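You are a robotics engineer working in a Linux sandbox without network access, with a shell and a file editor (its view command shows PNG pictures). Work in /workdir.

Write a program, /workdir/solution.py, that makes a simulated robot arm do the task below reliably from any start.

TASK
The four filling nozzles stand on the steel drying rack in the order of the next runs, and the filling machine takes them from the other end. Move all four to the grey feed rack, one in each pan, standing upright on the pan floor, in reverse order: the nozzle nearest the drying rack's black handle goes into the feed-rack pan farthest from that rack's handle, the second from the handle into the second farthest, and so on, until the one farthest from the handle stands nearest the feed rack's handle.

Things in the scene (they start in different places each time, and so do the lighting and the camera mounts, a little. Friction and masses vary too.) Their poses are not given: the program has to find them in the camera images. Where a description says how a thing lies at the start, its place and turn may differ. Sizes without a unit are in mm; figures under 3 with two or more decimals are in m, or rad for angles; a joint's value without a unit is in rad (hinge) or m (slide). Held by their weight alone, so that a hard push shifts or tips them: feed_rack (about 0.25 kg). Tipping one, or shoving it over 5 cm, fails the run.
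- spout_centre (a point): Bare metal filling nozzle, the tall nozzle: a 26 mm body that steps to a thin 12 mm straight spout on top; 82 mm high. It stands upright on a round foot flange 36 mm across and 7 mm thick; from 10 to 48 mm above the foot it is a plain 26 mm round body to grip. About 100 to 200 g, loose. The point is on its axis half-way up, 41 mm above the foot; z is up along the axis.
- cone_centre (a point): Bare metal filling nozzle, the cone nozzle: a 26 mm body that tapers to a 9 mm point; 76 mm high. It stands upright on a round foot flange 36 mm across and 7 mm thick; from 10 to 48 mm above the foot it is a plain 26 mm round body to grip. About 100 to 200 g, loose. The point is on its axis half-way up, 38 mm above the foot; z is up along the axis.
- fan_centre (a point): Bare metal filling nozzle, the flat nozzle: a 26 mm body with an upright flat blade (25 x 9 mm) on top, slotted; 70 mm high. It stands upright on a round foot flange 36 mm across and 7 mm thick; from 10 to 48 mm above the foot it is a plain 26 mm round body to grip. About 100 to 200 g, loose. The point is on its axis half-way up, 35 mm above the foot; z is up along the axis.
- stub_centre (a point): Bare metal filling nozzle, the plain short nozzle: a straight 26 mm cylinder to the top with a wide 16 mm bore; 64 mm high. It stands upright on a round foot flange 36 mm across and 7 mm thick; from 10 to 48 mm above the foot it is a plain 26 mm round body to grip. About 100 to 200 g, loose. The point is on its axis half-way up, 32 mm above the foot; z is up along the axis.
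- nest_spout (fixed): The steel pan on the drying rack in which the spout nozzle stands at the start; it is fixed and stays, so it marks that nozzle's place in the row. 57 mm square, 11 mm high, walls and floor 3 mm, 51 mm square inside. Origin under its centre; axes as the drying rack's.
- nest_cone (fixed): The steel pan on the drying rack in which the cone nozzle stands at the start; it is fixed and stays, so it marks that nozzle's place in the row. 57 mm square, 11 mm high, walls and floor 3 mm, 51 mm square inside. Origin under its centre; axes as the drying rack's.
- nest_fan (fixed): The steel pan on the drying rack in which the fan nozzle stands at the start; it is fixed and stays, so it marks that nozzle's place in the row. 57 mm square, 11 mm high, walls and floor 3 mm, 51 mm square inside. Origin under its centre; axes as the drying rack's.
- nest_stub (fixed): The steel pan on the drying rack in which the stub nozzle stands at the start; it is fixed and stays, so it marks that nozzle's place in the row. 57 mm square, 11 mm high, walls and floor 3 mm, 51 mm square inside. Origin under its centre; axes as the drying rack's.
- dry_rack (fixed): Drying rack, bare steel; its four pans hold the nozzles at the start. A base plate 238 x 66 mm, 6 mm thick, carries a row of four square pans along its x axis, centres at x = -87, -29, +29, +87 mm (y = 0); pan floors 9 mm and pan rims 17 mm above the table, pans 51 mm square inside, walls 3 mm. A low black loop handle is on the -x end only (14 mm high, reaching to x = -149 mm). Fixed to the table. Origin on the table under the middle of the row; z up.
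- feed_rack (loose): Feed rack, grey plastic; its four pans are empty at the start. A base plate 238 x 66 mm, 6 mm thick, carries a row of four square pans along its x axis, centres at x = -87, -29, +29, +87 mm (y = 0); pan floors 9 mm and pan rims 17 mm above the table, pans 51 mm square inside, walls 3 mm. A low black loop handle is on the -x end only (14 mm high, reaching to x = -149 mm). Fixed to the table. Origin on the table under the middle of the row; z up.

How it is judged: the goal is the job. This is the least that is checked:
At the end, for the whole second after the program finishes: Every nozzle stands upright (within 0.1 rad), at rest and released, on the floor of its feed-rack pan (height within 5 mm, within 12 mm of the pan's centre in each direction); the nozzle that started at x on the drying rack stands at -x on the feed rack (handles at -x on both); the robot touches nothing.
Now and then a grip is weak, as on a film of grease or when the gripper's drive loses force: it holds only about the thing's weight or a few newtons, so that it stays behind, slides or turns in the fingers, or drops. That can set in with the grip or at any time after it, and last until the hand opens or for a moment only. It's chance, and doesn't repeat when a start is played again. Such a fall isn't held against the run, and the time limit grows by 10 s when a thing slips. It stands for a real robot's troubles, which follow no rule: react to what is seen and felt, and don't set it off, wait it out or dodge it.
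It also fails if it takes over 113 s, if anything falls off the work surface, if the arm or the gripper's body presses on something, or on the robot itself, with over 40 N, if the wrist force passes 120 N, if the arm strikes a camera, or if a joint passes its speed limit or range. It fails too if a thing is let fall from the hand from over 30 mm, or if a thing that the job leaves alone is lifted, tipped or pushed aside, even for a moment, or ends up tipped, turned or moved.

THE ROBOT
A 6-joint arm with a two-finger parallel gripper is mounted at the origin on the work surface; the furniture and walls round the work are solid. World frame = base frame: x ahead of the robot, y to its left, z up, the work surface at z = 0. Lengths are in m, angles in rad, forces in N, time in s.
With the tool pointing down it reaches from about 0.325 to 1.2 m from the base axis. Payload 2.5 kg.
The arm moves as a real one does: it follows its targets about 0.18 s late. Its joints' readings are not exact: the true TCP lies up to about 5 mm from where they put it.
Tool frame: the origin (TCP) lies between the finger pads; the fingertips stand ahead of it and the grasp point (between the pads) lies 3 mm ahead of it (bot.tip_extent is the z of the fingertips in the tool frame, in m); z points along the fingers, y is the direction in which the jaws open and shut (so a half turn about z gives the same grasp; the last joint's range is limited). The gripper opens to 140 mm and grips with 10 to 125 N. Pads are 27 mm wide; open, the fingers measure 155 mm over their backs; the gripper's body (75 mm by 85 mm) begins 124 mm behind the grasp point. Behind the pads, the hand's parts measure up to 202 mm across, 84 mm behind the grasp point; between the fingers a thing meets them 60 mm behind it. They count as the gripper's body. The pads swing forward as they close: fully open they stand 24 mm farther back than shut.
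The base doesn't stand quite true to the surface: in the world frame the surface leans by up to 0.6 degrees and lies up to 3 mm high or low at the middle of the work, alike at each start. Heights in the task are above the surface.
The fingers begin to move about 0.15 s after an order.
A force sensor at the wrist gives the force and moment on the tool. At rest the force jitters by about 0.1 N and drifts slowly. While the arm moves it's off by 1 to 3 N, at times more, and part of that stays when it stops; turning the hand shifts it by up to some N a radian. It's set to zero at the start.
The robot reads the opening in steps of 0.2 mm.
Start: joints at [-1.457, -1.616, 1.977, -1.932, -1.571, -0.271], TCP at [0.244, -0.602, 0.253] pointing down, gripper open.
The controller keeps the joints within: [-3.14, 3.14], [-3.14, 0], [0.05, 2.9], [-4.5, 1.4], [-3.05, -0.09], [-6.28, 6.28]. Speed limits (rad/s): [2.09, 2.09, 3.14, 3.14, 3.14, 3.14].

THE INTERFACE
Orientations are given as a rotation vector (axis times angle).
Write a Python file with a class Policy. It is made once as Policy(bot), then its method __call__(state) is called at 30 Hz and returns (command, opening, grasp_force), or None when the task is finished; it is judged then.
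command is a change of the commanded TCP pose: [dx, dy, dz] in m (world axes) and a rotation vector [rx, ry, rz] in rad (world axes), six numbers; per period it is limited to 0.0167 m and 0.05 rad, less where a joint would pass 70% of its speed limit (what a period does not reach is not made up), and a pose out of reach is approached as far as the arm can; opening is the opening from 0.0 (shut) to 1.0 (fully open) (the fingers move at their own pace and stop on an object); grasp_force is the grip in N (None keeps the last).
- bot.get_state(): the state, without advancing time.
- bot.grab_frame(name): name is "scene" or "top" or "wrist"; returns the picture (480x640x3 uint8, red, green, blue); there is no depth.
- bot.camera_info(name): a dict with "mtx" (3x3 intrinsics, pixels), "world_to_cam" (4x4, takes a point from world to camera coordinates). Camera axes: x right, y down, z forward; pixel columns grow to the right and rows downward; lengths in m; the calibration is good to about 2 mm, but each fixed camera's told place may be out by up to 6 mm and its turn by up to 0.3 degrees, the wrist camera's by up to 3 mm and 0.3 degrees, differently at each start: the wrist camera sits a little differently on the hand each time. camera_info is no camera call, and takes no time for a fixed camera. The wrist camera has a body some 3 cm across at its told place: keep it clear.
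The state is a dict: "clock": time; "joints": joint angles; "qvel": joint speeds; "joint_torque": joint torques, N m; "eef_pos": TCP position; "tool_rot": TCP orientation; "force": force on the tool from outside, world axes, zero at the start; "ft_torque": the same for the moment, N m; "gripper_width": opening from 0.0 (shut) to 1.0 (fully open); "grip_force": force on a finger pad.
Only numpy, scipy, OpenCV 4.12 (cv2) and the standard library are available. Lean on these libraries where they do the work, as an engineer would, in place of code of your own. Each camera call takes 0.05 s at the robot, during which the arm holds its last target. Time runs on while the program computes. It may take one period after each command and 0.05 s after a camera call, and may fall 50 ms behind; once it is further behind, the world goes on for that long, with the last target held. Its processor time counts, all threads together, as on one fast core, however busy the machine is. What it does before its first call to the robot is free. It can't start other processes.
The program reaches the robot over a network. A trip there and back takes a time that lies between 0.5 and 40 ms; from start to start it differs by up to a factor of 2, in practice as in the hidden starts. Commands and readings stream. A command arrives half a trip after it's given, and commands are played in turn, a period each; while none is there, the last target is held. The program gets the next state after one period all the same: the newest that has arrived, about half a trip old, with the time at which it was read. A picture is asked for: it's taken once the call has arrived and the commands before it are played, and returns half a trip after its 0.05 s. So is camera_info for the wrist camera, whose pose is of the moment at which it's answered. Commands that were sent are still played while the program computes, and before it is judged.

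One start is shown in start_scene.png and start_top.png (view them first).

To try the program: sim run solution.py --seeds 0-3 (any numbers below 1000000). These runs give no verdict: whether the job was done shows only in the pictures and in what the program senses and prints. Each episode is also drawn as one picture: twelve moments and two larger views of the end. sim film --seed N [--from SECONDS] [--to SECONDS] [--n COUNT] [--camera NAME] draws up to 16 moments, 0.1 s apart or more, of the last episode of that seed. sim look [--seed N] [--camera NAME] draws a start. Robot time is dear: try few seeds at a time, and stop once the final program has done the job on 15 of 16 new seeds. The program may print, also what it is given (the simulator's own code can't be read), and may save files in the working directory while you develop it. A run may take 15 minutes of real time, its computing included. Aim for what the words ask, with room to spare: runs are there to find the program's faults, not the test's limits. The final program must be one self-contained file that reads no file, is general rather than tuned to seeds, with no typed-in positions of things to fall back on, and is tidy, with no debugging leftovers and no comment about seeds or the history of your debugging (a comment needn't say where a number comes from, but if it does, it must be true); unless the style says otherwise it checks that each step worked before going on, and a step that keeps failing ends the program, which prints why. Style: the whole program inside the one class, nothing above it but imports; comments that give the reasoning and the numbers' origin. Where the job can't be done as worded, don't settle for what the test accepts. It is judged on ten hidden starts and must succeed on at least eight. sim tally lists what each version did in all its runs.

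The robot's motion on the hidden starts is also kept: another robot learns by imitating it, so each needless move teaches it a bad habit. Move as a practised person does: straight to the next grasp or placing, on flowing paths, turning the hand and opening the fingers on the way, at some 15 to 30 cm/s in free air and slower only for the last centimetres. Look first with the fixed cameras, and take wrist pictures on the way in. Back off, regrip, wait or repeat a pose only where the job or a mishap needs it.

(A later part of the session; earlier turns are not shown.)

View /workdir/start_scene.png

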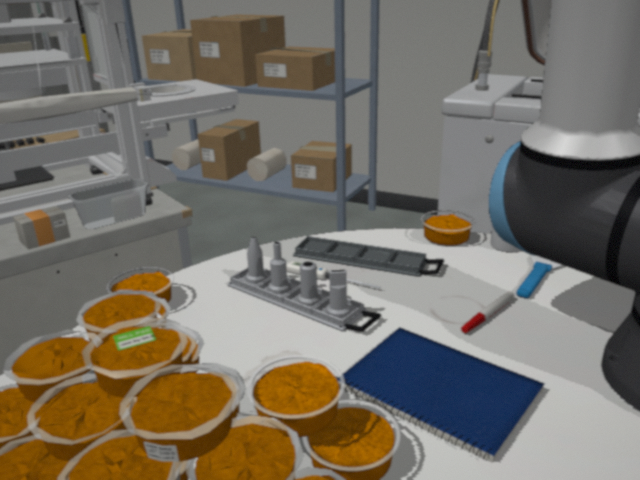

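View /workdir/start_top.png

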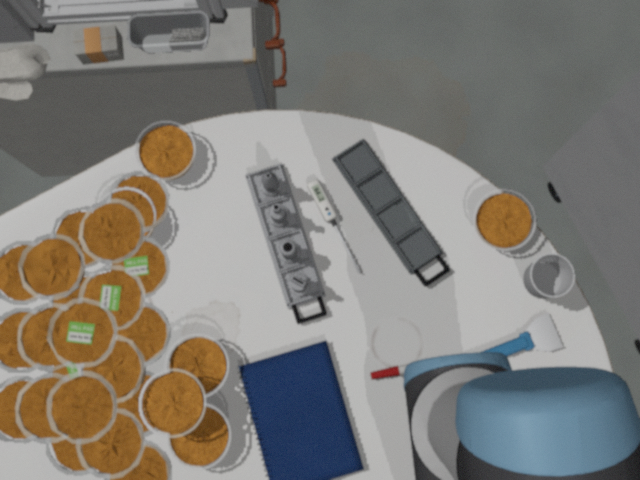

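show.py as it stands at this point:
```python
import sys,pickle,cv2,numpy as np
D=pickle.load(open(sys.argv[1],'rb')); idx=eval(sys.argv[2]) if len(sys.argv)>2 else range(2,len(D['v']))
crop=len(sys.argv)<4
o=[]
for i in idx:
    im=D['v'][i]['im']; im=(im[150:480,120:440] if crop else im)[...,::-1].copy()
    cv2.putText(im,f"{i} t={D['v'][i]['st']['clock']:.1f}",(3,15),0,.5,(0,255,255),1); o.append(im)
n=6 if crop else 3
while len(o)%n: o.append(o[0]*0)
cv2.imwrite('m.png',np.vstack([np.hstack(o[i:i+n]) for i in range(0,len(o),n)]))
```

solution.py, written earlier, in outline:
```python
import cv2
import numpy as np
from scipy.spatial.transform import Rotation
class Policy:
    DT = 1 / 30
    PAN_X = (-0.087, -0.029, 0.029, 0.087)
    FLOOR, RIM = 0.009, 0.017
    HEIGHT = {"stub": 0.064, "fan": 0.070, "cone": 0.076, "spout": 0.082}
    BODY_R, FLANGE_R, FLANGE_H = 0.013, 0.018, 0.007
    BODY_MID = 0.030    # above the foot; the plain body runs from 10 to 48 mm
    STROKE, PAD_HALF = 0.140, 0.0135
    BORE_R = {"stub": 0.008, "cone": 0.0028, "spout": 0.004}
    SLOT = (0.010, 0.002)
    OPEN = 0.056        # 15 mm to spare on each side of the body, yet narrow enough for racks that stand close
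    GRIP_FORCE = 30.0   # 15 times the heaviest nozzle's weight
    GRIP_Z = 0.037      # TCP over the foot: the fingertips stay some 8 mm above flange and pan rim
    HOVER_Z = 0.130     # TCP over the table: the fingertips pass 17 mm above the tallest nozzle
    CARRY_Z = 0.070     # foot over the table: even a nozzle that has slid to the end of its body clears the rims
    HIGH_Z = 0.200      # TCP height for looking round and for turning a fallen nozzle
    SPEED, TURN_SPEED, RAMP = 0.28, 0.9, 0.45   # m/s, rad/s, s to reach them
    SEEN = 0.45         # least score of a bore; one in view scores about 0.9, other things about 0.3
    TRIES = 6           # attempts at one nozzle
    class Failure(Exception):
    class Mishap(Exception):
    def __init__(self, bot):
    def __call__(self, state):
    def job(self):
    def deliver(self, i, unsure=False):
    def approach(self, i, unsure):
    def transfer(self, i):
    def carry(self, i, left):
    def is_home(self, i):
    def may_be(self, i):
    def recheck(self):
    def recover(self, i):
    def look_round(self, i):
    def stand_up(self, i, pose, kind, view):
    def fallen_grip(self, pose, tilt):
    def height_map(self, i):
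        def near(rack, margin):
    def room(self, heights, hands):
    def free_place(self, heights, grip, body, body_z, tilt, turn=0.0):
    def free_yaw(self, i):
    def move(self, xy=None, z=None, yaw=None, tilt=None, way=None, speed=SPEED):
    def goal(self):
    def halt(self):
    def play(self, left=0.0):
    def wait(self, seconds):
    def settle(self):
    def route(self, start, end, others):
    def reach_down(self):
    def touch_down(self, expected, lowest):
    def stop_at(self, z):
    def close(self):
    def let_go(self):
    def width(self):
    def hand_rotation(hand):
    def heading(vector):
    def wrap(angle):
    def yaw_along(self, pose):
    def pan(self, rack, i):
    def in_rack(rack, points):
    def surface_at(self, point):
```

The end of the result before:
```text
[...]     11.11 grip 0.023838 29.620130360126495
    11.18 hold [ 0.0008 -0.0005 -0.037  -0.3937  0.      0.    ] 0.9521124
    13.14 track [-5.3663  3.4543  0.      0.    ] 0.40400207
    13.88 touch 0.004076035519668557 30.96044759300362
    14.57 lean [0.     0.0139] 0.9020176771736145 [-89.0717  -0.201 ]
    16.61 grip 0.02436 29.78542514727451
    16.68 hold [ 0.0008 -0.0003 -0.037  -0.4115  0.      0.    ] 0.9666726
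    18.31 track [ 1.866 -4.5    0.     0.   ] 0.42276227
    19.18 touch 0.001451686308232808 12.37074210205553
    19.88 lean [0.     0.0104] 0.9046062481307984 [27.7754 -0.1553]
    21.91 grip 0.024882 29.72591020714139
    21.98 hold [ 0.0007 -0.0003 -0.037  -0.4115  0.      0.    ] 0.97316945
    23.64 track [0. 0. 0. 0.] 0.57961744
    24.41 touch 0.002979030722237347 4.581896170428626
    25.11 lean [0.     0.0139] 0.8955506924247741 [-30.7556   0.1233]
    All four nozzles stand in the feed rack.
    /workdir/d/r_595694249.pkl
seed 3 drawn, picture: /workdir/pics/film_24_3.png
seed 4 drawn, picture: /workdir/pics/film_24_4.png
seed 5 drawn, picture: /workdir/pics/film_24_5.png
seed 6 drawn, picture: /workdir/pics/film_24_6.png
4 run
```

```bash
cd /workdir; python3 show.py d/r_643525803.pkl "[2,14,15,16,17,27]" full; python3 - <<'E'
import pickle,numpy as np
np.set_printoptions(precision=1,suppress=True)
D=pickle.load(open('/workdir/d/r_643525803.pkl','rb'))
for s in D['s']:
    if 16.8<s['clock']<18.4: print(round(s['clock'],2),s['eef_pos']*1e3,round(s['cmd'][2]*1e3,1),s['force'],round(s['gripper_width']*140,1),round(s['grip_force'],1))
E
```

View /workdir/m.png

```text
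16.82 [463.5 121.1  42.3] 42.1 [-0.4 -0.2 -0.7] 56.0 0.0
16.86 [463.5 121.1  42.3] 42.1 [-0.6 -0.1 -0.5] 50.1 0.0
16.89 [463.5 121.1  42.2] 42.1 [-0.9 -0.  -0.6] 41.9 0.0
16.93 [463.5 121.1  42.1] 42.1 [-0.6  0.2 -0.4] 33.6 0.0
16.96 [463.5 121.1  42.1] 42.1 [-2.7  0.5  7.5] 25.4 9.6
16.99 [463.8 121.1  42.3] 42.1 [-0.8 -0.2  2.7] 24.9 29.4
17.02 [463.8 121.1  42.3] 42.1 [-0.6 -0.1  3.4] 24.9 29.4
17.12 [463.8 121.1  42.3] 42.5 [-1.1 -0.3  3.8] 24.9 29.5
17.16 [463.8 121.1  42.3] 43.5 [-0.4  0.2  2.1] 24.9 29.3
17.19 [463.8 121.1  42.2] 45.5 [-0.5  0.2  2.9] 24.9 29.4
17.23 [463.8 121.1  42.3] 48.5 [-0.1  0.4 -0.4] 25.2 21.8
17.26 [463.6 121.1  42.3] 52.5 [-0.4 -0.4 -2.1] 25.4 12.8
17.29 [463.5 121.1  42.6] 57.6 [-0.1 -0.3 -2.2] 25.6 10.9
17.32 [463.4 121.1  43.3] 63.4 [ 0.  -0.7 -2.3] 25.6 10.5
17.36 [463.3 121.2  44.6] 69.6 [-0.3 -0.5 -2.2] 25.6 10.1
17.39 [463.2 121.2  46.5] 76.1 [-0.3 -0.6 -2.4] 25.6 7.6
17.43 [463.2 121.2  49.3] 82.4 [-1.1 -0.3 -2.4] 25.6 3.9
17.46 [463.2 121.2  52.9] 88.2 [-0.5 -0.7 -2.7] 25.6 3.6
17.49 [463.3 121.1  57.2] 93.2 [-0.5  0.2 -3.5] 25.4 4.6
17.52 [463.4 121.1  62.1] 96.2 [-1.3 -0.2 -2.3] 25.4 6.7
17.62 [463.8 121.1  78.2] 98.0 [-1.3 -0.3 -0.1] 24.9 10.1
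17.66 [464.  121.1  82.7] 98.5 [ 0.2 -1.1  0.4] 24.7 10.1
17.69 [464.  121.1  86.1] 97.5 [ 0.9 -0.5  0.7] 24.2 10.1
17.73 [464.  121.1  89.1] 89.1 [-0.9  0.7 17.7] 20.7 13.7
17.76 [464.5 121.1  92.1] 89.1 [ 2.1 -0.9  3.9] 12.2 0.6
17.79 [464.3 121.1  93.9] 89.1 [-0.2  0.5  1.1] 1.7 0.0
17.82 [464.2 121.1  94.7] 89.1 [-0.7  0.5  1.8] 0.2 0.0
17.86 [464.2 121.1  94.2] 89.1 [-0.7  0.6  0.6] 0.0 0.0
17.89 [464.  121.1  93.1] 89.1 [-0.9  0.1 -0.5] 0.0 0.0
17.93 [463.8 121.1  92. ] 89.1 [-1.6 -1.5 10.1] 5.9 6.9
17.96 [464.4 120.9  91.7] 89.6 [-0.2 -4.7 19.5] 13.7 9.5
17.99 [465.  120.8  91.6] 90.9 [ 0.2 -3.6 26. ] 22.3 12.9
18.02 [465.4 120.8  91.5] 93.2 [-0.1 -2.2 22.9] 30.6 11.0
18.06 [465.3 120.9  91.2] 96.5 [-0.5 -1.3 13.8] 39.0 6.8
18.09 [464.7 121.   90.8] 100.7 [-0.6 -1.1  2.2] 47.3 1.0
18.12 [464.  121.1  90.5] 105.4 [-0.9 -0.5 -1.2] 54.6 0.0
18.16 [463.6 121.1  91. ] 110.3 [-0.1 -1.1 -1.1] 55.9 0.0
18.19 [463.4 121.1  92.2] 115.0 [ 0.7 -1.3 -1.5] 56.0 0.0
18.23 [463.3 121.1  94.3] 119.1 [ 0.5 -0.2 -1.1] 56.0 0.0
18.26 [463.3 121.2  97.1] 122.2 [ 0.7  0.8 -1.9] 56.0 0.0
18.29 [463.3 121.1 100.4] 124.4 [ 0.3  1.2 -0.4] 56.0 0.0
18.32 [463.4 121.1 104.2] 125.5 [0.6 1.  0.8] 56.0 0.0
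18.36 [463.5 121.1 108.2] 126.0 [-0.3  0.9 -0. ] 56.0 0.0
18.39 [463.7 121.1 112. ] 126.1 [-1.3 -0.5  0.8] 56.0 0.0
```

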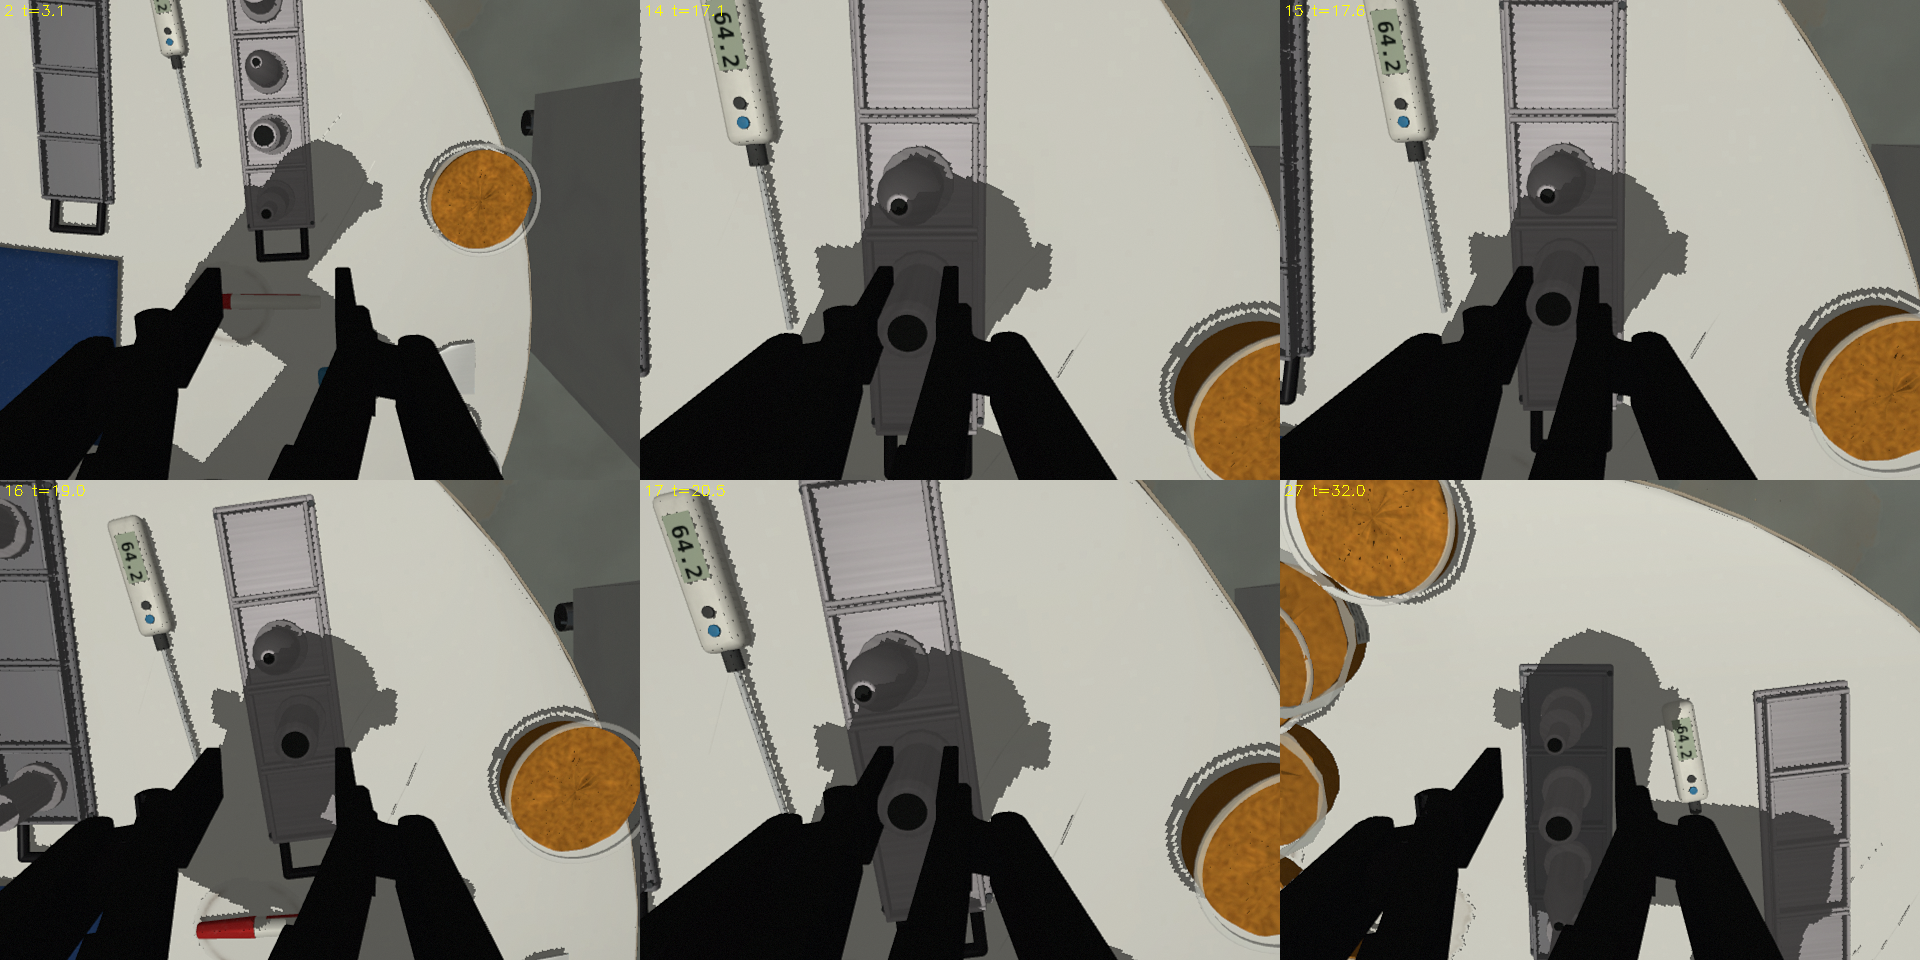

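```bash
cd /workdir; cat > t5.py <<'E'
import pickle,numpy as np,cv2,time,glob
from solution import Policy
np.set_printoptions(precision=1,suppress=True,linewidth=220)
P=Policy(None)
def mk(V): return P.make_view(V['im'],V['K'],V['T'])
out=[]
for f in ('r_643525803','r_607852146','r_597832485','r_595694249','r_23760778','r_27707435'):
    D=pickle.load(open(f'd/{f}.pkl','rb')); r=D['feed']; print(f)
    for j,V in enumerate(D['v']):
        if j<2 or j>28 or abs(P.in_rack(r,V['st']['eef_pos'])[1])>.03 and j!=2: continue
        v=mk(V); o=P.outline_model(v,r,1.2); s=''
        for soft,wo,so,wh in ((.15,.25,.3,.1),(.05,.25,.3,.1),(.05,.4,.2,.15),(.025,.5,.2,.15)):
            sc=lambda p:P.match(v,p,P.rims,soft)+wo*P.match(v,p,o,so)+wh*P.match(v,p,P.handle,.6)
            p,q=P.search(sc,r,[.0015,.0015,0,0],[6,6,0,0],5); d=P.in_rack(r,p)*1e3; s+=f'  | {d[0]:5.1f} {d[1]:5.1f} {q:.2f}'
        print(j,'%6.0f %4.0f'%(P.in_rack(r,V['st']['eef_pos'])[0]*1e3,V['st']['eef_pos'][2]*1e3),s)
        if f=='r_595694249' and j>2:
            im=V['im'].copy()
            for u in P.project(v,P.posed(p,P.rims[:,0]))[0]: cv2.circle(im,tuple(np.int32(u+.5)),0,(255,0,0),-1)
            out.append(cv2.resize(im[:,150:420,::-1],None,fx=1.7,fy=1.7))
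cv2.imwrite('m.png',np.vstack([np.hstack(out[:4]),np.hstack(out[4:8])]))
E
python3 t5.py
```

View /workdir/m.png

```text
r_643525803
2   -107  245   |   1.8   0.4 0.43  |  -2.2   0.3 0.47  |  -2.2   0.3 0.62  |  -2.2   0.3 0.67
6     83  101   |  -0.1  -0.3 0.25  |  -0.5  -0.5 0.32  |  -0.5  -0.5 0.43  |  -0.2  -0.6 0.50
7     86   77   |   0.2  -0.1 0.29  |   0.1  -0.0 0.41  |   0.1  -0.0 0.49  |   0.2  -0.1 0.58
11    -85  100   |   0.3  -0.1 0.42  |   0.5  -0.2 0.45  |   0.6   0.1 0.56  |   0.4   0.1 0.62
12    -87   74   |   0.5  -0.2 0.49  |   0.6  -0.2 0.56  |   0.6  -0.2 0.70  |   0.7   0.0 0.78
19     27  101   |   0.0   0.0 0.31  |   0.4  -0.1 0.36  |   0.1  -0.0 0.50  |   0.4  -0.1 0.59
20     29   78   |   0.3   0.2 0.37  |   0.1   0.3 0.46  |   0.1   0.3 0.58  |   0.1   0.3 0.67
24    -28  101   |  -0.3  -0.3 0.40  |  -0.5  -0.2 0.45  |  -0.5  -0.2 0.59  |  -0.5  -0.2 0.68
25    -29   75   |   0.0   0.0 0.48  |   0.0   0.0 0.57  |   0.1   0.3 0.68  |   0.1   0.3 0.78
26     -0  200   |  -0.3  -0.7 0.47  |  -0.2   0.1 0.55  |  -0.2  -0.6 0.72  |  -0.2  -0.6 0.82
27     80  126   |   0.3   0.0 0.30  |   0.1  -0.0 0.38  |   0.1  -0.0 0.51  |   0.1  -0.0 0.60
28     14  126   |   0.4  -0.1 0.40  |   0.1  -0.0 0.49  |   0.1  -0.0 0.63  |   0.1  -0.2 0.73
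r_607852146
2    -18  245   |   3.7  -1.8 0.71  |   3.6  -1.7 0.70  |   3.6  -1.8 0.91  |   3.6  -1.9 1.00
6     90   99   |   4.0  -0.4 0.33  |   4.0  -0.4 0.37  |   4.0  -0.4 0.49  |   4.0  -0.4 0.57
7     91   77   |   3.9  -0.4 0.41  |   4.1  -0.5 0.46  |   4.1  -0.5 0.55  |   4.0  -0.4 0.64
11    -81   99   |   3.8   0.4 0.55  |   3.8   0.6 0.60  |   3.8   0.6 0.71  |   3.8   0.6 0.80
12    -88   76   |   4.0   0.8 0.58  |   3.9   0.5 0.63  |   3.9   0.5 0.77  |   3.9   0.5 0.85
16     30   99   |   0.0   0.0 0.41  |   0.0   0.0 0.50  |   0.0   0.0 0.61  |   0.0   0.0 0.71
17     28   75   |   3.6   0.1 0.50  |   4.2   0.0 0.50  |   4.2   0.0 0.63  |   4.2   0.0 0.71
21    -27   99   |   0.0   0.0 0.49  |   0.0   0.0 0.52  |   0.0   0.0 0.67  |   0.0   0.0 0.76
22    -30   75   |   3.9   0.1 0.56  |   3.9   0.1 0.62  |   3.9   0.1 0.74  |   3.9   0.1 0.81
r_597832485
2   -144  244   |  -1.5   0.2 0.50  |  -1.5   0.2 0.54  |  -1.5   0.2 0.65  |  -1.5   0.2 0.71
6     84  100   |   0.3   1.0 0.37  |   0.3   1.0 0.42  |   0.3   1.0 0.54  |   0.3   1.1 0.65
7     87   76   |   0.0   0.8 0.44  |   0.1   1.0 0.45  |  -0.2   0.9 0.54  |  -4.1   1.0 0.58
11    -85  100   |   0.0   0.0 0.54  |   0.4  -0.1 0.60  |   0.4  -0.1 0.69  |   0.4  -0.1 0.77
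12    -87   75   |  -0.1   0.5 0.67  |  -0.2   0.3 0.73  |  -0.2   0.3 0.87  |  -0.2   0.3 0.94
16     28  100   |  -0.3   0.5 0.47  |  -0.2   0.6 0.46  |  -0.2   0.6 0.60  |  -0.7   0.4 0.67
17     28   79   |   3.3   0.9 0.38  |   0.1  -4.7 0.34  |  -0.1   1.3 0.63  |  -0.1   1.3 0.75
21    -29  100   |   0.0   0.0 0.53  |   0.0   0.0 0.57  |   0.0   0.0 0.69  |   0.0   0.0 0.77
22    -29   76   |   3.4   0.7 0.53  |   3.5   1.1 0.56  |  -4.5   0.8 0.71  |  -4.5   0.8 0.82
r_595694249
2    -94  245   |  -0.7  -0.8 0.67  |  -0.8  -5.4 0.57  |  -1.0  -0.8 0.76  |  -0.7  -0.7 0.81
6     84   98   |  -0.5  -0.2 0.31  |   0.3  -0.1 0.31  |   0.3  -0.1 0.43  |   0.6  -0.2 0.52
7     90   75   |  -0.8  -0.2 0.39  |  -0.6  -4.9 0.33  |  -0.8  -0.3 0.49  |  -0.5  -0.2 0.56
11    -81   98   |  -0.2   0.3 0.55  |  -0.3   0.4 0.60  |  -0.3   0.4 0.71  |  -0.3   0.4 0.79
12    -88   74   |  -0.2   0.5 0.56  |  -0.3   0.5 0.62  |  -0.1   0.4 0.75  |  -0.1   0.4 0.85
16     28   98   |   0.0   0.0 0.42  |   0.0   0.0 0.41  |   0.0   0.0 0.55  |   0.0   0.0 0.61
17     28   73   |   0.1   0.2 0.43  |   0.1   0.2 0.46  |   0.1   0.2 0.59  |   0.1   0.2 0.67
21    -28   98   |   0.0   0.0 0.58  |   0.0   0.0 0.59  |   0.0   0.0 0.75  |   0.1   0.2 0.84
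22    -30   74   |  -0.2   0.2 0.53  |   0.3   0.3 0.59  |   0.3   0.3 0.72  |   0.4   0.3 0.81
r_23760778
2    -63  252   |   0.0   0.0 0.64  |   0.2  -0.1 0.67  |   0.2  -0.1 0.83  |   0.2  -0.1 0.90
6     70   72   |   0.3  -2.5 0.28  |   0.4  -2.3 0.38  |   0.4  -2.3 0.47  |   0.4  -2.3 0.56
7     87   92   |  -1.7  -1.3 0.32  |  -1.8  -1.2 0.37  |  -1.7  -1.0 0.46  |  -1.7  -0.9 0.54
11    -63   72   |  -2.1  -1.7 0.55  |  -6.2  -1.6 0.52  |  -2.0  -1.4 0.72  |  -6.2  -1.6 0.68
12    -87   90   |  -1.3  -0.5 0.65  |  -5.4  -0.3 0.62  |  -1.2  -0.3 0.82  |  -5.4  -0.3 0.82
16     25   72   |  -0.2  -2.6 0.43  |  -0.1  -2.8 0.50  |  -0.0  -2.5 0.62  |   0.0  -2.4 0.71
17     29   92   |  -1.4  -0.9 0.48  |  -1.5  -0.9 0.49  |  -1.5  -0.9 0.62  |  -1.5  -0.9 0.70
21    -16   72   |  -1.7  -2.0 0.51  |  -1.6  -2.1 0.59  |  -1.6  -2.1 0.72  |  -1.6  -2.1 0.84
22    -29   90   |  -1.2  -0.9 0.58  |  -1.1  -0.9 0.61  |  -5.2  -1.0 0.69  |  -5.5  -0.9 0.79
r_27707435
2   -148  252   |   0.0   0.0 0.28  |   0.0   0.0 0.30  |   0.0   0.0 0.36  |   0.0   0.0 0.39
6     67   72   |   2.2  -1.0 0.31  |   2.3  -1.0 0.38  |   2.3  -1.0 0.44  |   2.4  -1.5 0.49
7     87   90   |   2.6  -1.2 0.47  |   2.6  -1.2 0.51  |   2.4  -1.1 0.61  |   2.4  -1.1 0.68
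11    -72   72   |   3.2  -3.1 0.55  |   3.2  -3.1 0.61  |   3.2  -3.1 0.72  |   3.0  -3.0 0.80
12    -87   89   |   2.6  -1.0 0.63  |   2.6  -0.9 0.69  |   2.6  -0.9 0.83  |   2.6  -0.9 0.91
16     18   72   |   2.4  -1.3 0.45  |   2.5  -1.4 0.49  |   2.2  -1.7 0.60  |   2.5  -1.8 0.69
17     29   90   |   2.4  -1.1 0.65  |   2.2  -1.0 0.71  |   2.2  -1.0 0.84  |   2.2  -1.0 0.92
22    -29   91   |   2.7  -1.2 0.62  |   2.7  -0.9 0.67  |   2.7  -0.9 0.80  |   2.6  -1.0 0.88
```

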